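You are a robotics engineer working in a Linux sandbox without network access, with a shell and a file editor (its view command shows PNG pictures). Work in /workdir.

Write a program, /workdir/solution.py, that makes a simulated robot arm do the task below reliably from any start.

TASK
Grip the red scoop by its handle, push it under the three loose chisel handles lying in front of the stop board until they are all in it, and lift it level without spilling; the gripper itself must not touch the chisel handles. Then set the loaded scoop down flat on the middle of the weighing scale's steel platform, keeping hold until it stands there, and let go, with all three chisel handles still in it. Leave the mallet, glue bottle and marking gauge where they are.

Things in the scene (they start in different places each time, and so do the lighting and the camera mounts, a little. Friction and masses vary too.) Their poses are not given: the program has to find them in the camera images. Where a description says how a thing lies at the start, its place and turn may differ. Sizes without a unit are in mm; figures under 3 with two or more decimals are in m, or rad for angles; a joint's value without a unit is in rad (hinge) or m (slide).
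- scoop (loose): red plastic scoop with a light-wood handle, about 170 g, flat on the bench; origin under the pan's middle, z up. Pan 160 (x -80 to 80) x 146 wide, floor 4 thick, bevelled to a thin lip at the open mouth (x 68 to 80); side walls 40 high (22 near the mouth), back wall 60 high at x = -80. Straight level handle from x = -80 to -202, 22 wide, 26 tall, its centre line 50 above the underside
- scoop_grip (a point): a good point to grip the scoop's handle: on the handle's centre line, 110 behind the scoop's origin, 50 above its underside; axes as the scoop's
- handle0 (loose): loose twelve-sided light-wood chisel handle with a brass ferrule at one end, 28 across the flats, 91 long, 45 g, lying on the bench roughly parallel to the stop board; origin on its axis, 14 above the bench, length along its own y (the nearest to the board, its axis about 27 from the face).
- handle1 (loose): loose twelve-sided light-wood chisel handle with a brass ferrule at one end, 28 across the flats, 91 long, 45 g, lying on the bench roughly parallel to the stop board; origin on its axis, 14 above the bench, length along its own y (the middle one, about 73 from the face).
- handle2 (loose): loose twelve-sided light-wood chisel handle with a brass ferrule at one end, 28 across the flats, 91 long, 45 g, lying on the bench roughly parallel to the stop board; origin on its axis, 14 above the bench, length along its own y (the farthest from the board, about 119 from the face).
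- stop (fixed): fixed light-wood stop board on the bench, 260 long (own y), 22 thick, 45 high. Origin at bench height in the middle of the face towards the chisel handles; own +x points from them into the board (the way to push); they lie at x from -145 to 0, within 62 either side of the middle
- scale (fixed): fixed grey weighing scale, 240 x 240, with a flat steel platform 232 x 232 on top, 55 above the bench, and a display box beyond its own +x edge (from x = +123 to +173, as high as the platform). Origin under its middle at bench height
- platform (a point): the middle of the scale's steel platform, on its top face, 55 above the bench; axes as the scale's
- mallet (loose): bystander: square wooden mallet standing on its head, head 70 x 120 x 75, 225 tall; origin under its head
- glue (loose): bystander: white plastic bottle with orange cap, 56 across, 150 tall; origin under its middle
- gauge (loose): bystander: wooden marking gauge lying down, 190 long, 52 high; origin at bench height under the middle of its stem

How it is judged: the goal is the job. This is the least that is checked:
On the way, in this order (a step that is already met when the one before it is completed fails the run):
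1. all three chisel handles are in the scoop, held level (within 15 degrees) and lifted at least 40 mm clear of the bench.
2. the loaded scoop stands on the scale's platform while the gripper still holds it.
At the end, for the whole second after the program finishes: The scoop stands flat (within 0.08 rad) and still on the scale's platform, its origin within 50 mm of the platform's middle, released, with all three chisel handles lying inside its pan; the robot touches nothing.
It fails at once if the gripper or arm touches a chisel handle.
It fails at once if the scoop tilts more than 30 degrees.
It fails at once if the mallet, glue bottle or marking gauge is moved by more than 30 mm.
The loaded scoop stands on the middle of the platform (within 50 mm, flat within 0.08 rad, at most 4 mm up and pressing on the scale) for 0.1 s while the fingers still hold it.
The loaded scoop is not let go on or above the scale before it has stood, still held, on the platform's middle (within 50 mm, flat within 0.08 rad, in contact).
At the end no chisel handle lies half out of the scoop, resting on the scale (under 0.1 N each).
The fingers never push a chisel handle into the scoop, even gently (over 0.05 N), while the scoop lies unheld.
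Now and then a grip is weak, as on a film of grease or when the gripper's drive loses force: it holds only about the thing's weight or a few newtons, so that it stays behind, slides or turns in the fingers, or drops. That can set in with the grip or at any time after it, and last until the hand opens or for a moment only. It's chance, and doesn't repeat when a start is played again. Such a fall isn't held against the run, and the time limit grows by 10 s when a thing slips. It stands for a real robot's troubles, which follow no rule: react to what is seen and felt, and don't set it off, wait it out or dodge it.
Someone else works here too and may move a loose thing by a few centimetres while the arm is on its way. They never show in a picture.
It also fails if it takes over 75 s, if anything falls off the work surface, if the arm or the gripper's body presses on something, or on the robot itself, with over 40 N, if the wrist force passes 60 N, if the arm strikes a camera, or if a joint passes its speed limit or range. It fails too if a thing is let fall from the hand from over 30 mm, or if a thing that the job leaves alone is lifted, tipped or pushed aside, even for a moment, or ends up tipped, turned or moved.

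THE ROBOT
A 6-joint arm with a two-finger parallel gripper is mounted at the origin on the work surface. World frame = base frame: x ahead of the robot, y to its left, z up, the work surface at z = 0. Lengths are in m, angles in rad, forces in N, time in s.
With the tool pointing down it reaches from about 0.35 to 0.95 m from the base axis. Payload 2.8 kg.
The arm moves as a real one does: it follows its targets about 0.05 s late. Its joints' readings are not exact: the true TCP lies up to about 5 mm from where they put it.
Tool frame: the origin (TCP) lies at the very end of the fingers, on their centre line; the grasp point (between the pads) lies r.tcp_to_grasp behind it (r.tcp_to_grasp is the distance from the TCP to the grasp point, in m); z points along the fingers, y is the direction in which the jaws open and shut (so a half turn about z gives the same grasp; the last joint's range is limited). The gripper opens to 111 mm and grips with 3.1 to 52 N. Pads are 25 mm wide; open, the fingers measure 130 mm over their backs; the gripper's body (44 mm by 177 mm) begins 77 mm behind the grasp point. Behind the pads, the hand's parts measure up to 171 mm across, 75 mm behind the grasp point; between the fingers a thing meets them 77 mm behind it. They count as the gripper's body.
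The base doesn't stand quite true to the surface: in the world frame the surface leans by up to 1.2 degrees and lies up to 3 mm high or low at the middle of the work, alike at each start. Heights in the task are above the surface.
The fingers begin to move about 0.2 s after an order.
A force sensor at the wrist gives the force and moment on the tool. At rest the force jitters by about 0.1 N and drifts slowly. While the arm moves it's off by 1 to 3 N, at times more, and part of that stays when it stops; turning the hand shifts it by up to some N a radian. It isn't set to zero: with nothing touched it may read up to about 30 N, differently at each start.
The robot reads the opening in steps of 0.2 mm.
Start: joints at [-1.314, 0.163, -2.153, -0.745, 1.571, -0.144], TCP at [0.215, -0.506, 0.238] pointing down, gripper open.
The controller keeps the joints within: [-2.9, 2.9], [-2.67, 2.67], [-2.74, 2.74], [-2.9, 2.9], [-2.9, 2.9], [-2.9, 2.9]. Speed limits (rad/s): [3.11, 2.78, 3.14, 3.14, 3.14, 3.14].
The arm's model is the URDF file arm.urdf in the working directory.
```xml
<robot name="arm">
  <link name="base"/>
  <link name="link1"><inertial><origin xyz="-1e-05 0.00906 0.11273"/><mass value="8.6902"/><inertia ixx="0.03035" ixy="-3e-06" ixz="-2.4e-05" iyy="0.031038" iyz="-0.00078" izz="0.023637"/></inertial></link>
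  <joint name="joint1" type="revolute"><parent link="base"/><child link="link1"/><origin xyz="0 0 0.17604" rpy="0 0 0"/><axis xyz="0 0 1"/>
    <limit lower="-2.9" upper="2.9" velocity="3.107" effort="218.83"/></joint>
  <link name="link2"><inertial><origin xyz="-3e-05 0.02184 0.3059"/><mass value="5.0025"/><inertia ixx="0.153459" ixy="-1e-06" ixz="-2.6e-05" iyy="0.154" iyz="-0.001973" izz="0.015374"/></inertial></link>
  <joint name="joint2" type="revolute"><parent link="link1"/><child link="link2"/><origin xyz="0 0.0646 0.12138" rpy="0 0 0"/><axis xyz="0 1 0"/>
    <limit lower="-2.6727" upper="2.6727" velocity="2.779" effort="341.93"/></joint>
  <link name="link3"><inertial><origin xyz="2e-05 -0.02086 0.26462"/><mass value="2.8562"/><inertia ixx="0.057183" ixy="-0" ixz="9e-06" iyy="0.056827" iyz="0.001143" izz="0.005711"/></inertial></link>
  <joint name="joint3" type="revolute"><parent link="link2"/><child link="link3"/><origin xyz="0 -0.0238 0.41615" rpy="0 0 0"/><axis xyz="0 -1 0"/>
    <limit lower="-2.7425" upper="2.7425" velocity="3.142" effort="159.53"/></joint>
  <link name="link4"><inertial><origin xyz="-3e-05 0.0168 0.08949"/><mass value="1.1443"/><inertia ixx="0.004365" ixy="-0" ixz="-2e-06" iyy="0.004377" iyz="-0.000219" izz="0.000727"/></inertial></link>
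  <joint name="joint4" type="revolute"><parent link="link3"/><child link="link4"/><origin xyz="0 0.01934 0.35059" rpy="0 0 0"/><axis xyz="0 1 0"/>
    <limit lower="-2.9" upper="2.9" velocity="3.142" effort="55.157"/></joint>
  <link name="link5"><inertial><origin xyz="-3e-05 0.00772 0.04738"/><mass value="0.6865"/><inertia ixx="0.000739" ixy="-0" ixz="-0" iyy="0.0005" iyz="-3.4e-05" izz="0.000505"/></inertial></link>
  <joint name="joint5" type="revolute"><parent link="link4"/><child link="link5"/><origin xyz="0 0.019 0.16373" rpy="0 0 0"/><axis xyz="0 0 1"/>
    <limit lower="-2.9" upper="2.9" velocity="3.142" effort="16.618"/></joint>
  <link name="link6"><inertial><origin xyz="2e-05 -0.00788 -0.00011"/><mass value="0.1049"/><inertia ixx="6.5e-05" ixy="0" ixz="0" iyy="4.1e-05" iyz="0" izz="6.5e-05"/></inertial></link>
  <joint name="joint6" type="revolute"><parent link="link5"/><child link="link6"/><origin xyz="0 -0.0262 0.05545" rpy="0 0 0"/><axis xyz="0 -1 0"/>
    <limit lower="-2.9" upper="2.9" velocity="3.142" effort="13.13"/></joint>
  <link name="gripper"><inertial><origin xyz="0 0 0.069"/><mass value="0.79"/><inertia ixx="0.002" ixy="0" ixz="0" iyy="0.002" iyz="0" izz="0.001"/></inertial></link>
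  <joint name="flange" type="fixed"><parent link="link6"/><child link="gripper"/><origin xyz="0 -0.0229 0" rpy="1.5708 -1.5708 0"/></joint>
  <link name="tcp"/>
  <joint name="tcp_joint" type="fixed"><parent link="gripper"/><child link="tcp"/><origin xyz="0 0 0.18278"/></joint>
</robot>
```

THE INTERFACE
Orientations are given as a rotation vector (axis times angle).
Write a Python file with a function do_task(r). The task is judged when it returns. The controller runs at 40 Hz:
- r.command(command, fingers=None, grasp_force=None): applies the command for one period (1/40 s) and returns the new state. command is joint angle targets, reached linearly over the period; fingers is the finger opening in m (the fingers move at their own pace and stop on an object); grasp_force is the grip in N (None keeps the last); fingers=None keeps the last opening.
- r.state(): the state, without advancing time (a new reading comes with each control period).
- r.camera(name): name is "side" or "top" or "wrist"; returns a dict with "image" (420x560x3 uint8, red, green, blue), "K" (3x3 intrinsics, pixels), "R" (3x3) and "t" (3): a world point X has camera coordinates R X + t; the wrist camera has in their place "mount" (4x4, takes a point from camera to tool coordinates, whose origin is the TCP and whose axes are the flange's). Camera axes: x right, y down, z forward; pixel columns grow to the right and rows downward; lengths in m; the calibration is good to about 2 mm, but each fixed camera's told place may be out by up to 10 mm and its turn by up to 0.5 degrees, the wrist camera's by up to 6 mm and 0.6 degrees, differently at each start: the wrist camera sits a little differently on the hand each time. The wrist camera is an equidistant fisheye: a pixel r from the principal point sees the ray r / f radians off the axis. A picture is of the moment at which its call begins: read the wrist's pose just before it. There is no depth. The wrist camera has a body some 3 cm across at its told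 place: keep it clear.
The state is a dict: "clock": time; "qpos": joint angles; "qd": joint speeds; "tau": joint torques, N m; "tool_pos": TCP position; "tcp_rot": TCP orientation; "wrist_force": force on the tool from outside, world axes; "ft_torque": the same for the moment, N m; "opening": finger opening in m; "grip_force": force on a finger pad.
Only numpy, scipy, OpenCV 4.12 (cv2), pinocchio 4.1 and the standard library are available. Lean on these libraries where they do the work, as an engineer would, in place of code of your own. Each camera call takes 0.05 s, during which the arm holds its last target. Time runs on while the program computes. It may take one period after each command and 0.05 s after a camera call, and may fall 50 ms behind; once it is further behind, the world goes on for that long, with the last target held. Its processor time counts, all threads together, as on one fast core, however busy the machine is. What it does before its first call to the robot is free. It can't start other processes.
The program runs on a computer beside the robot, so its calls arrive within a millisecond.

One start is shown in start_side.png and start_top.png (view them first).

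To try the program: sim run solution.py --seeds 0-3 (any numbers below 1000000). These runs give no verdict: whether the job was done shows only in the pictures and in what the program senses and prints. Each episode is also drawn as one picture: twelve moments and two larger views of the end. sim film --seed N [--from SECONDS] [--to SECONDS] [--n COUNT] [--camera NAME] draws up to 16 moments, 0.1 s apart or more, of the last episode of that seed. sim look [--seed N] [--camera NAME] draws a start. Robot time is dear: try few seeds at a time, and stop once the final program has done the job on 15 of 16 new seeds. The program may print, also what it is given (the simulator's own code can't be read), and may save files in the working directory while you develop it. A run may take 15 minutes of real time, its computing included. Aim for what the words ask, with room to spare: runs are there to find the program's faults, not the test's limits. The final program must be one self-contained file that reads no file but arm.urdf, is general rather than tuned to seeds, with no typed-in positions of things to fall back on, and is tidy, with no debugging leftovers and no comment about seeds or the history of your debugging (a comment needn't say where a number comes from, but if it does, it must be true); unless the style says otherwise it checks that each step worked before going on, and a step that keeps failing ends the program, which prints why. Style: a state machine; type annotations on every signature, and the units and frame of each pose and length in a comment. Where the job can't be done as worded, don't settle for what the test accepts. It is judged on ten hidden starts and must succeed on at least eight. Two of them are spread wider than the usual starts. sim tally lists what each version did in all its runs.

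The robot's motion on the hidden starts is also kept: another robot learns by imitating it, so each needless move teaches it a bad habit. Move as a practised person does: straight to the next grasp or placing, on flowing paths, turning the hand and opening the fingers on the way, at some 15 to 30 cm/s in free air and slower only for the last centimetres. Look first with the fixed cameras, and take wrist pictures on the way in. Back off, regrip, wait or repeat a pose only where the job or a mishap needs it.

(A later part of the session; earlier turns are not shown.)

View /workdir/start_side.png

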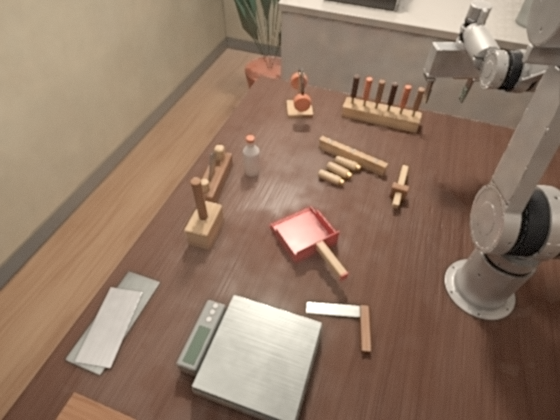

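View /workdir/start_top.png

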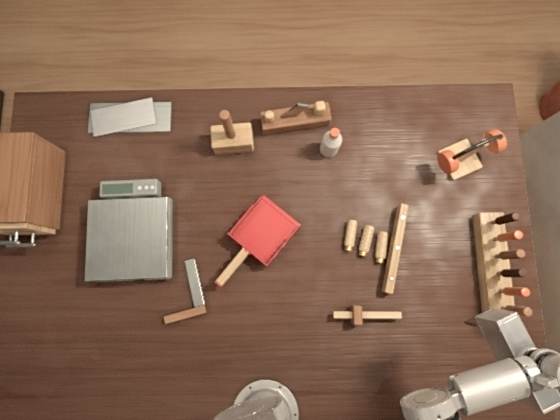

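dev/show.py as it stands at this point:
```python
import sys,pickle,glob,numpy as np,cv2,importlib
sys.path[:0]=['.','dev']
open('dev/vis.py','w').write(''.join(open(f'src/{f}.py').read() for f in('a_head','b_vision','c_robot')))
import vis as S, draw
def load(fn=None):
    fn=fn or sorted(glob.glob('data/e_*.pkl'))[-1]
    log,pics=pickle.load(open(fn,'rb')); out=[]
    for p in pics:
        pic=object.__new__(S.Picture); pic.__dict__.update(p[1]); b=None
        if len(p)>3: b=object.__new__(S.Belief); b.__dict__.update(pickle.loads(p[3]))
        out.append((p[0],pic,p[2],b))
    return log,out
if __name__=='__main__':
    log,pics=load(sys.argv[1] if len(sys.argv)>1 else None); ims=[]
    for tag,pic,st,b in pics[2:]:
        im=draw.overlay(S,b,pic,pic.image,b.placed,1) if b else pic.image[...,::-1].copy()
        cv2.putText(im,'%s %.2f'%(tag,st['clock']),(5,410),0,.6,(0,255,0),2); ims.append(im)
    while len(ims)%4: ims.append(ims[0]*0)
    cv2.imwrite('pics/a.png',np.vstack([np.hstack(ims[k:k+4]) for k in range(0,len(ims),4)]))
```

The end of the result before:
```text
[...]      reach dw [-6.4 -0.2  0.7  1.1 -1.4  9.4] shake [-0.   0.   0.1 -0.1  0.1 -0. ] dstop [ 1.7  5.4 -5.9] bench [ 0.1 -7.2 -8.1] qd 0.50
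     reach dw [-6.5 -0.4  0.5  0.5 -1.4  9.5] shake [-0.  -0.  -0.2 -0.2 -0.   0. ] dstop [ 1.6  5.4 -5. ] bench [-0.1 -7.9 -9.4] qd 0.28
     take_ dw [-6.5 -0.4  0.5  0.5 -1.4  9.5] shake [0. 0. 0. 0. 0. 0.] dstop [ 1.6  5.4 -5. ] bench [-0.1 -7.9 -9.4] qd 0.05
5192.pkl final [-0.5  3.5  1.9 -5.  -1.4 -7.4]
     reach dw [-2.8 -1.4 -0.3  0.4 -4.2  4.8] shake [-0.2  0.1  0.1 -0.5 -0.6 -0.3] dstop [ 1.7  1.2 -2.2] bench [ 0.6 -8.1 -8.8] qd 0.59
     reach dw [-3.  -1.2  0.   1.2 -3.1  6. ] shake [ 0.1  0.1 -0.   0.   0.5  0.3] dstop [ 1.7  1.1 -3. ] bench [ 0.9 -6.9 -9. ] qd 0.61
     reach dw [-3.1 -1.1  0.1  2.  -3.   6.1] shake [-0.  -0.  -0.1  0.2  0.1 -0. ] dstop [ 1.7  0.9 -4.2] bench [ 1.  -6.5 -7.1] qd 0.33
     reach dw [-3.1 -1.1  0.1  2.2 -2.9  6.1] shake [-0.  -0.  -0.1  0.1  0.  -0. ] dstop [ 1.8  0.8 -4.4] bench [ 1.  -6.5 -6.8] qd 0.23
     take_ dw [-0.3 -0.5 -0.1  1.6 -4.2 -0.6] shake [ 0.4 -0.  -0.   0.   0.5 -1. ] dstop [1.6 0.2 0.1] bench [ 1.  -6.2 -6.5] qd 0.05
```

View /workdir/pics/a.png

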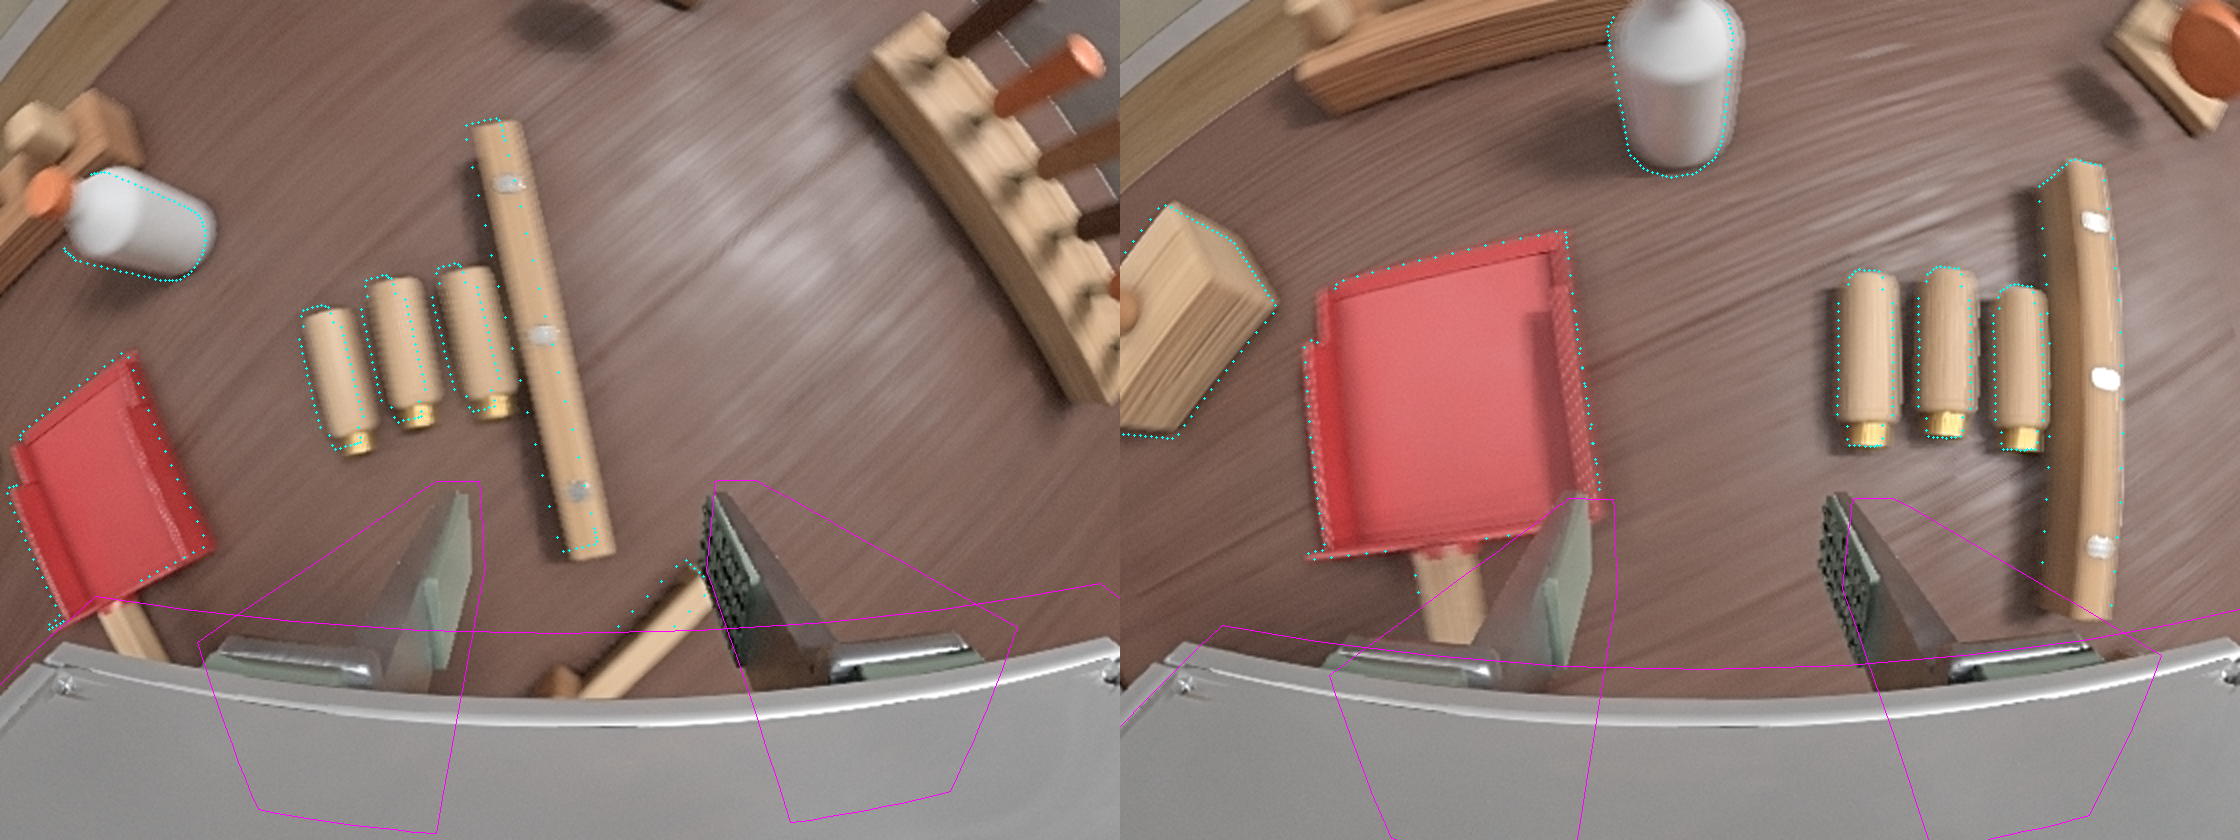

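```bash
cd /workdir; cat > dev/tau.py <<'E'
import sys,glob,copy; sys.path.insert(0,'dev')
import show,numpy as np,pinocchio as pin
np.set_printoptions(precision=1,suppress=True,linewidth=200)
S=show.S
m=pin.buildModelFromUrdf('arm.urdf'); d=m.createData(); fr=m.getFrameId('tcp')
def fk(q): pin.framesForwardKinematics(m,d,q); return d.oMf[fr].homogeneous.copy()
res={}
for f in sorted(glob.glob('data/e_*'))[-20:]:
    log,p=show.load(f); W=[a for a in p if a[0]=='reach']; H=[a for a in p if a[0]=='take_stock'][0]; row=[]
    for tau in (-.005,0,.005,.01,.015):
        b=copy.deepcopy(p[1][3]); b.intended_hold=H[3].intended_hold; sh=[]
        for k,a in enumerate(W):
            pic=copy.copy(a[1]); q,qd=a[2]['qpos'],a[2]['qd']; D=fk(q-tau*qd)@S.inv(fk(q)); pic.tool=D@pic.tool; pic.told=D@pic.told
            b.forget('shake')
            if k: b.forget('scoop',a[3]['scoop']); b.fit(pic,'scoop',24)
            if k<2: b.fit(pic,'stop',18)
            sh.append(np.linalg.norm(b['shake']/b.SPREADS['shake']))
        w0=b['wrist']; b.holding=True; b.forget('held'); b.forget('shake'); ok=b.fit(H[1],'scoop',24,.5)
        x=(b['wrist']-w0)*1e3; res.setdefault(tau,[]).append(np.r_[x,sh[:2],np.linalg.norm(b['shake']/b.SPREADS['shake'])]); row.append('%5.1f %5.1f (%.2f)'%(x[0],x[5],ok))
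    print(f[-8:],*row,sep=' | ')
for t,r in res.items(): print(t,'mean',np.mean(r,0).round(2),'rms',np.sqrt(np.mean(np.square(r),0)))
E
OMP_NUM_THREADS=1 python dev/tau.py
```

```text
5543.pkl |  -0.1  -4.2 (0.92) |   0.4  -4.1 (0.80) |   0.9  -4.5 (0.80) |   1.5  -4.7 (0.87) |   1.9  -5.1 (0.90)
3779.pkl |   3.7  -8.1 (0.72) |   3.9  -7.8 (0.72) |   4.3  -8.2 (0.73) |   4.7  -8.1 (0.67) |   5.2  -8.8 (0.69)
9015.pkl |   2.6  -5.2 (0.67) |   3.6  -8.2 (0.74) |   3.7  -6.4 (0.67) |   4.3  -7.5 (0.73) |   4.5  -5.4 (0.54)
0385.pkl |   2.8  -3.5 (0.68) |   3.7  -3.1 (0.71) |   4.5  -3.3 (0.71) |   5.3  -3.1 (0.75) |   6.1  -2.1 (0.63)
2252.pkl |   3.3  -6.9 (0.56) |   3.4  -5.2 (0.53) |   4.0  -7.2 (0.56) |   4.5  -6.9 (0.55) |   4.9  -7.1 (0.55)
8158.pkl |   2.3  -6.2 (0.72) |   3.1  -5.2 (0.71) |   4.0  -5.3 (0.68) |   4.7  -4.8 (0.67) |   5.4  -4.5 (0.65)
2686.pkl |  -1.4  -0.6 (0.94) |  -0.7  -0.6 (0.92) |  -0.2  -0.6 (0.90) |   0.4  -0.5 (0.90) |   1.1  -0.7 (0.90)
6744.pkl |  -0.6  -1.5 (0.94) |   0.1  -1.6 (0.94) |   0.6  -1.6 (0.94) |   1.4  -1.6 (0.94) |   1.9  -1.9 (0.96)
9374.pkl |   0.3  -5.0 (0.84) |   0.8  -5.4 (0.88) |   1.3  -5.8 (0.87) |   1.8  -5.9 (0.90) |   2.2  -6.2 (0.87)
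4235.pkl |  -0.7   0.6 (0.92) |   0.0   0.4 (0.93) |   0.7   0.3 (0.96) |   1.3   0.4 (0.95) |   2.0   0.4 (0.92)
5119.pkl |   3.9 -10.4 (0.77) |   4.6 -10.3 (0.79) |   5.4 -10.3 (0.70) |   6.1  -9.3 (0.77) |   6.9  -9.4 (0.77)
4997.pkl |   2.0  -6.9 (0.79) |   2.8  -7.2 (0.78) |   3.2  -6.5 (0.76) |   4.0  -5.8 (0.70) |   4.9  -6.4 (0.74)
0769.pkl |   2.0  -7.5 (0.71) |   2.5  -7.5 (0.70) |   3.1  -8.1 (0.74) |   3.3  -7.8 (0.72) |   3.7  -7.6 (0.72)
0381.pkl |   5.0  -0.5 (0.80) |   5.8  -0.6 (0.83) |   6.6  -0.4 (0.84) |   7.2  -0.7 (0.85) |   8.0  -0.4 (0.88)
3600.pkl |   2.0  -5.4 (0.73) |   2.7  -6.6 (0.86) |   3.3  -5.9 (0.83) |   3.9  -6.0 (0.76) |   4.5  -5.9 (0.74)
8821.pkl |  -3.2   3.2 (0.86) |  -2.5   3.5 (0.90) |  -1.7   6.0 (0.89) |  -1.4   3.9 (0.91) |  -0.8   3.9 (0.91)
5901.pkl |   1.2  -4.6 (0.87) |   1.7  -4.8 (0.87) |   2.2  -4.9 (0.92) |   2.4  -4.3 (0.82) |   3.1  -4.9 (0.91)
9868.pkl |   1.9  -6.7 (0.83) |   2.5  -6.8 (0.84) |   3.1  -6.7 (0.84) |   3.9  -7.0 (0.82) |   4.3  -6.7 (0.84)
3553.pkl |   3.6  -5.3 (0.51) |   4.6  -7.7 (0.53) |   0.0   0.0 (0.00) |   0.0   0.0 (0.00) |   7.8  -4.0 (0.52)
5192.pkl |   2.1  -5.5 (0.79) |   2.6  -5.6 (0.80) |   3.1  -5.6 (0.79) |   4.0  -5.9 (0.78) |   4.4  -6.1 (0.72)
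-0.005 mean [ 1.6  0.3 -0.1  0.1 -0.2 -4.5  0.5  0.5  0.7] rms [2.6 0.4 0.2 0.4 0.7 5.5 0.5 0.5 0.7]
0 mean [ 2.3  0.3 -0.1  0.1 -0.2 -4.7  0.5  0.5  0.7] rms [3.  0.4 0.2 0.4 0.7 5.8 0.6 0.5 0.8]
0.005 mean [ 2.6  0.3 -0.1  0.1 -0.2 -4.2  0.6  0.5  0.7] rms [3.3 0.4 0.1 0.4 0.8 5.7 0.6 0.6 0.8]
0.01 mean [ 3.2  0.3 -0.1  0.1 -0.2 -4.3  0.6  0.7  0.8] rms [3.8 0.4 0.2 0.4 0.8 5.5 0.7 0.7 0.9]
0.015 mean [ 4.1  0.3 -0.1  0.  -0.2 -4.5  0.7  0.7  1. ] rms [4.7 0.4 0.2 0.4 1.  5.5 0.8 0.8 1.1]
```

```bash
cd /workdir; cat > dev/replay.py <<'E'
import sys,glob,copy; sys.path.insert(0,'dev')
import show,numpy as np
np.set_printoptions(precision=1,suppress=True,linewidth=220)
S=show.S; base=dict(S.Belief.SPREADS)
runs=[]
for f in sorted(glob.glob('data/e_*'))[-26:]:
    log,p=show.load(f); tags=[l[0] for l in log]
    if 'push' not in tags: continue
    i=tags.index('push'); j=next(k for k in range(i,len(tags)) if tags[k]!='push')
    runs.append((f[-8:-4],p,log[i-1][1],log[j-1][1] if tags[j]=='lift' else None))
def run(shake,held,slip,loosen):
    S.Belief.SPREADS=base|{'shake':shake,'held':held}; out=[]
    for name,p,s0,s1 in runs:
        b=copy.deepcopy(p[1][3]); k=0; sh=[]; first=True
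        for a in p[2:]:
            if a[2]['clock']>s0['clock']: break
            if a[1].name!='wrist':
                b.holding=True; b.forget('held'); b.intended_hold=a[3].intended_hold
                if first: b.loosen('wrist',loosen)
                first=False; continue
            b.forget('shake')
            if a[0] in('reach','recover'):
                b.holding=False
                if k: b.forget('scoop',a[3]['scoop']); b.fit(a[1],'scoop',24)
                if k<2: b.fit(a[1],'stop',18)
                k+=1
            else: b.loosen('held',slip); sh.append(b.fit(a[1],'scoop',24 if a[0]=='take_stock' else 12,.4))
        lip=lambda s:S.apply(S.inv(b.thing('stop',None))@b.thing('scoop',S.pose(s['tool_pos'],s['tcp_rot'])),(.08,0,0))*1e3
        out.append((sh[0],sh[-1],lip(s0)[2],lip(s1)[0] if s1 else np.nan,lip(s1)[2] if s1 else np.nan))
    o=np.array(out); print('share first min/mean %.2f %.2f last %.2f %.2f'%(o[:,0].min(),o[:,0].mean(),o[:,1].min(),o[:,1].mean()),'z,x,z mean',np.nanmean(o[:,2:],0),'sd',np.nanstd(o[:,2:],0)); print('    x',o[:,3])
sh0=[.0008]*3+[.002]*3; h0=[.008,.0003,.008,.003,.05,.003]; s0=(.004,0,.003,0,.04,0)
h1=[.008,.0005,.008,.008,.05,.006]; s1=(.004,.0003,.003,.004,.04,.003)
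run(sh0,h0,s0,[0]*6); run(sh0,h1,s1,[0]*6); run(sh0,h0,s0,[.002]*3+[.005]*3); run([.0012]*3+[.004]*3,h0,s0,[0]*6); run([.0012]*3+[.004]*3,h1,s1,[0]*6); run([.0012]*3+[.004]*3,h1,s1,[.0015]*3+[.004]*3);  run([.002]*3+[.005]*3,h1,s1,[0]*6)
E
OMP_NUM_THREADS=1 python dev/replay.py
```

```text
share first min/mean 0.52 0.80 last 0.64 0.85 z,x,z mean [ 0.4  0.1 -1.6] sd [2.3 2.  0.9]
    x [ nan -0.4  3.4  2.1 -3.8  1.4 -2.2  nan -0.1  0.7  3.5 -2.7 -0.4  2.  -1.4 -0.1  2.3  0.1  3.6 -0.5 -2.5 -1.1 -1.1  nan -0.6]
share first min/mean 0.00 0.80 last 0.64 0.85 z,x,z mean [ 0.4  0.1 -1.6] sd [2.3 2.  0.9]
    x [ nan -0.3  3.1  2.1 -3.7  1.1 -2.2  nan -0.1  0.8  3.6 -2.9 -0.2  1.4 -1.4 -0.4  2.5  0.   4.  -0.4 -2.7 -1.3 -0.8  nan -0.5]
share first min/mean 0.52 0.83 last 0.62 0.86 z,x,z mean [ 0.4  0.7 -1.6] sd [2.3 2.5 0.9]
    x [ nan  0.1  3.2  2.4 -3.6  1.2 -0.7  nan  1.5  2.2  5.1 -3.7 -0.5  1.6 -1.4  1.7  3.5  0.6  6.4  0.2 -3.7 -0.9  0.3  nan  0.1]
share first min/mean 0.44 0.82 last 0.66 0.86 z,x,z mean [ 0.6  0.7 -1.4] sd [2.3 2.4 1. ]
    x [ nan -0.6  4.7  2.5 -2.5  1.7 -0.8  nan  0.4  2.2  4.  -3.6 -0.4  2.4 -1.3  0.6  3.3  1.   5.   0.3 -4.6  0.1  0.2  nan  0.1]
share first min/mean 0.42 0.83 last 0.66 0.86 z,x,z mean [ 0.6  0.6 -1.4] sd [2.3 2.4 1. ]
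    x [ nan -0.6  4.5  2.4 -2.6  1.4 -0.9  nan  0.4  2.3  4.  -3.6 -0.3  1.9 -1.3  0.4  3.4  0.9  5.2  0.5 -4.7 -0.1  0.4  nan  0.3]
share first min/mean 0.59 0.84 last 0.62 0.86 z,x,z mean [ 0.6  0.9 -1.4] sd [2.3 2.7 1. ]
    x [ nan -0.5  4.4  2.6 -2.8  1.4 -0.3  nan  1.1  2.9  4.7 -4.  -0.4  1.9 -1.3  1.4  3.8  1.2  6.4  0.8 -5.   0.1  0.9  nan  0.6]
share first min/mean 0.59 0.84 last 0.64 0.86 z,x,z mean [ 0.8  1.3 -1.1] sd [2.3 2.7 1. ]
    x [ nan -0.8  5.9  3.  -2.3  1.5  0.2  nan  1.1  3.3  4.2 -4.4 -0.1  2.5 -1.3  1.2  4.2  1.8  6.7  1.6 -3.8  1.2  1.3  nan  1.6]
```

```bash
cd /workdir; cat > dev/res.py <<'E'
import sys,glob,copy,cv2; sys.path.insert(0,'dev')
import show,numpy as np
S=show.S; fe=S.find_edges; last=[]
def f2(pic,px,n,c,r):
    o,v=fe(pic,px,n,c,r); last[:]=px,n,o,v; return o,v
S.find_edges=f2; T=[]
for e in ('2252','3553','9015','8158','0769','6744'):
    log,p=show.load(glob.glob('data/e_*%s.pkl'%e)[0]); a=[a for a in p if a[0]=='line_up'][0]; b=a[3]; b.loosen('held',(.004,0,.003,0,.04,0)); s=b.fit(a[1],'scoop',8,.2)
    im=a[1].image[...,::-1].copy()
    for q,n,o,v in zip(*last):
        if np.isfinite(o): cv2.line(im,tuple(q.round().astype(int)),tuple((q+8*o*n).round().astype(int)),(0,255,0) if abs(o)<1.5 else (255,255,0))
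        elif v: cv2.circle(im,tuple(q.round().astype(int)),2,(255,0,0))
    o=np.abs(last[2][last[3]]); print(e,s,[(o<t).mean().round(2) for t in (1.5,2,2.5,3)]); T.append(cv2.resize(im[:300,100:460],None,fx=1.8,fy=1.8))
cv2.imwrite('pics/a.png',np.vstack([np.hstack(T[:3]),np.hstack(T[3:])]))
E
python dev/res.py
```

View /workdir/pics/a.png

```text
2252 0.6578947368421053 [np.float64(0.66), np.float64(0.66), np.float64(0.68), np.float64(0.68)]
3553 0.7368421052631579 [np.float64(0.74), np.float64(0.75), np.float64(0.76), np.float64(0.76)]
9015 0.7954545454545454 [np.float64(0.8), np.float64(0.8), np.float64(0.82), np.float64(0.82)]
8158 0.7567567567567568 [np.float64(0.76), np.float64(0.76), np.float64(0.76), np.float64(0.76)]
0769 0.8666666666666667 [np.float64(0.87), np.float64(0.87), np.float64(0.87), np.float64(0.87)]
6744 0.9583333333333334 [np.float64(0.96), np.float64(0.96), np.float64(0.96), np.float64(0.96)]
```

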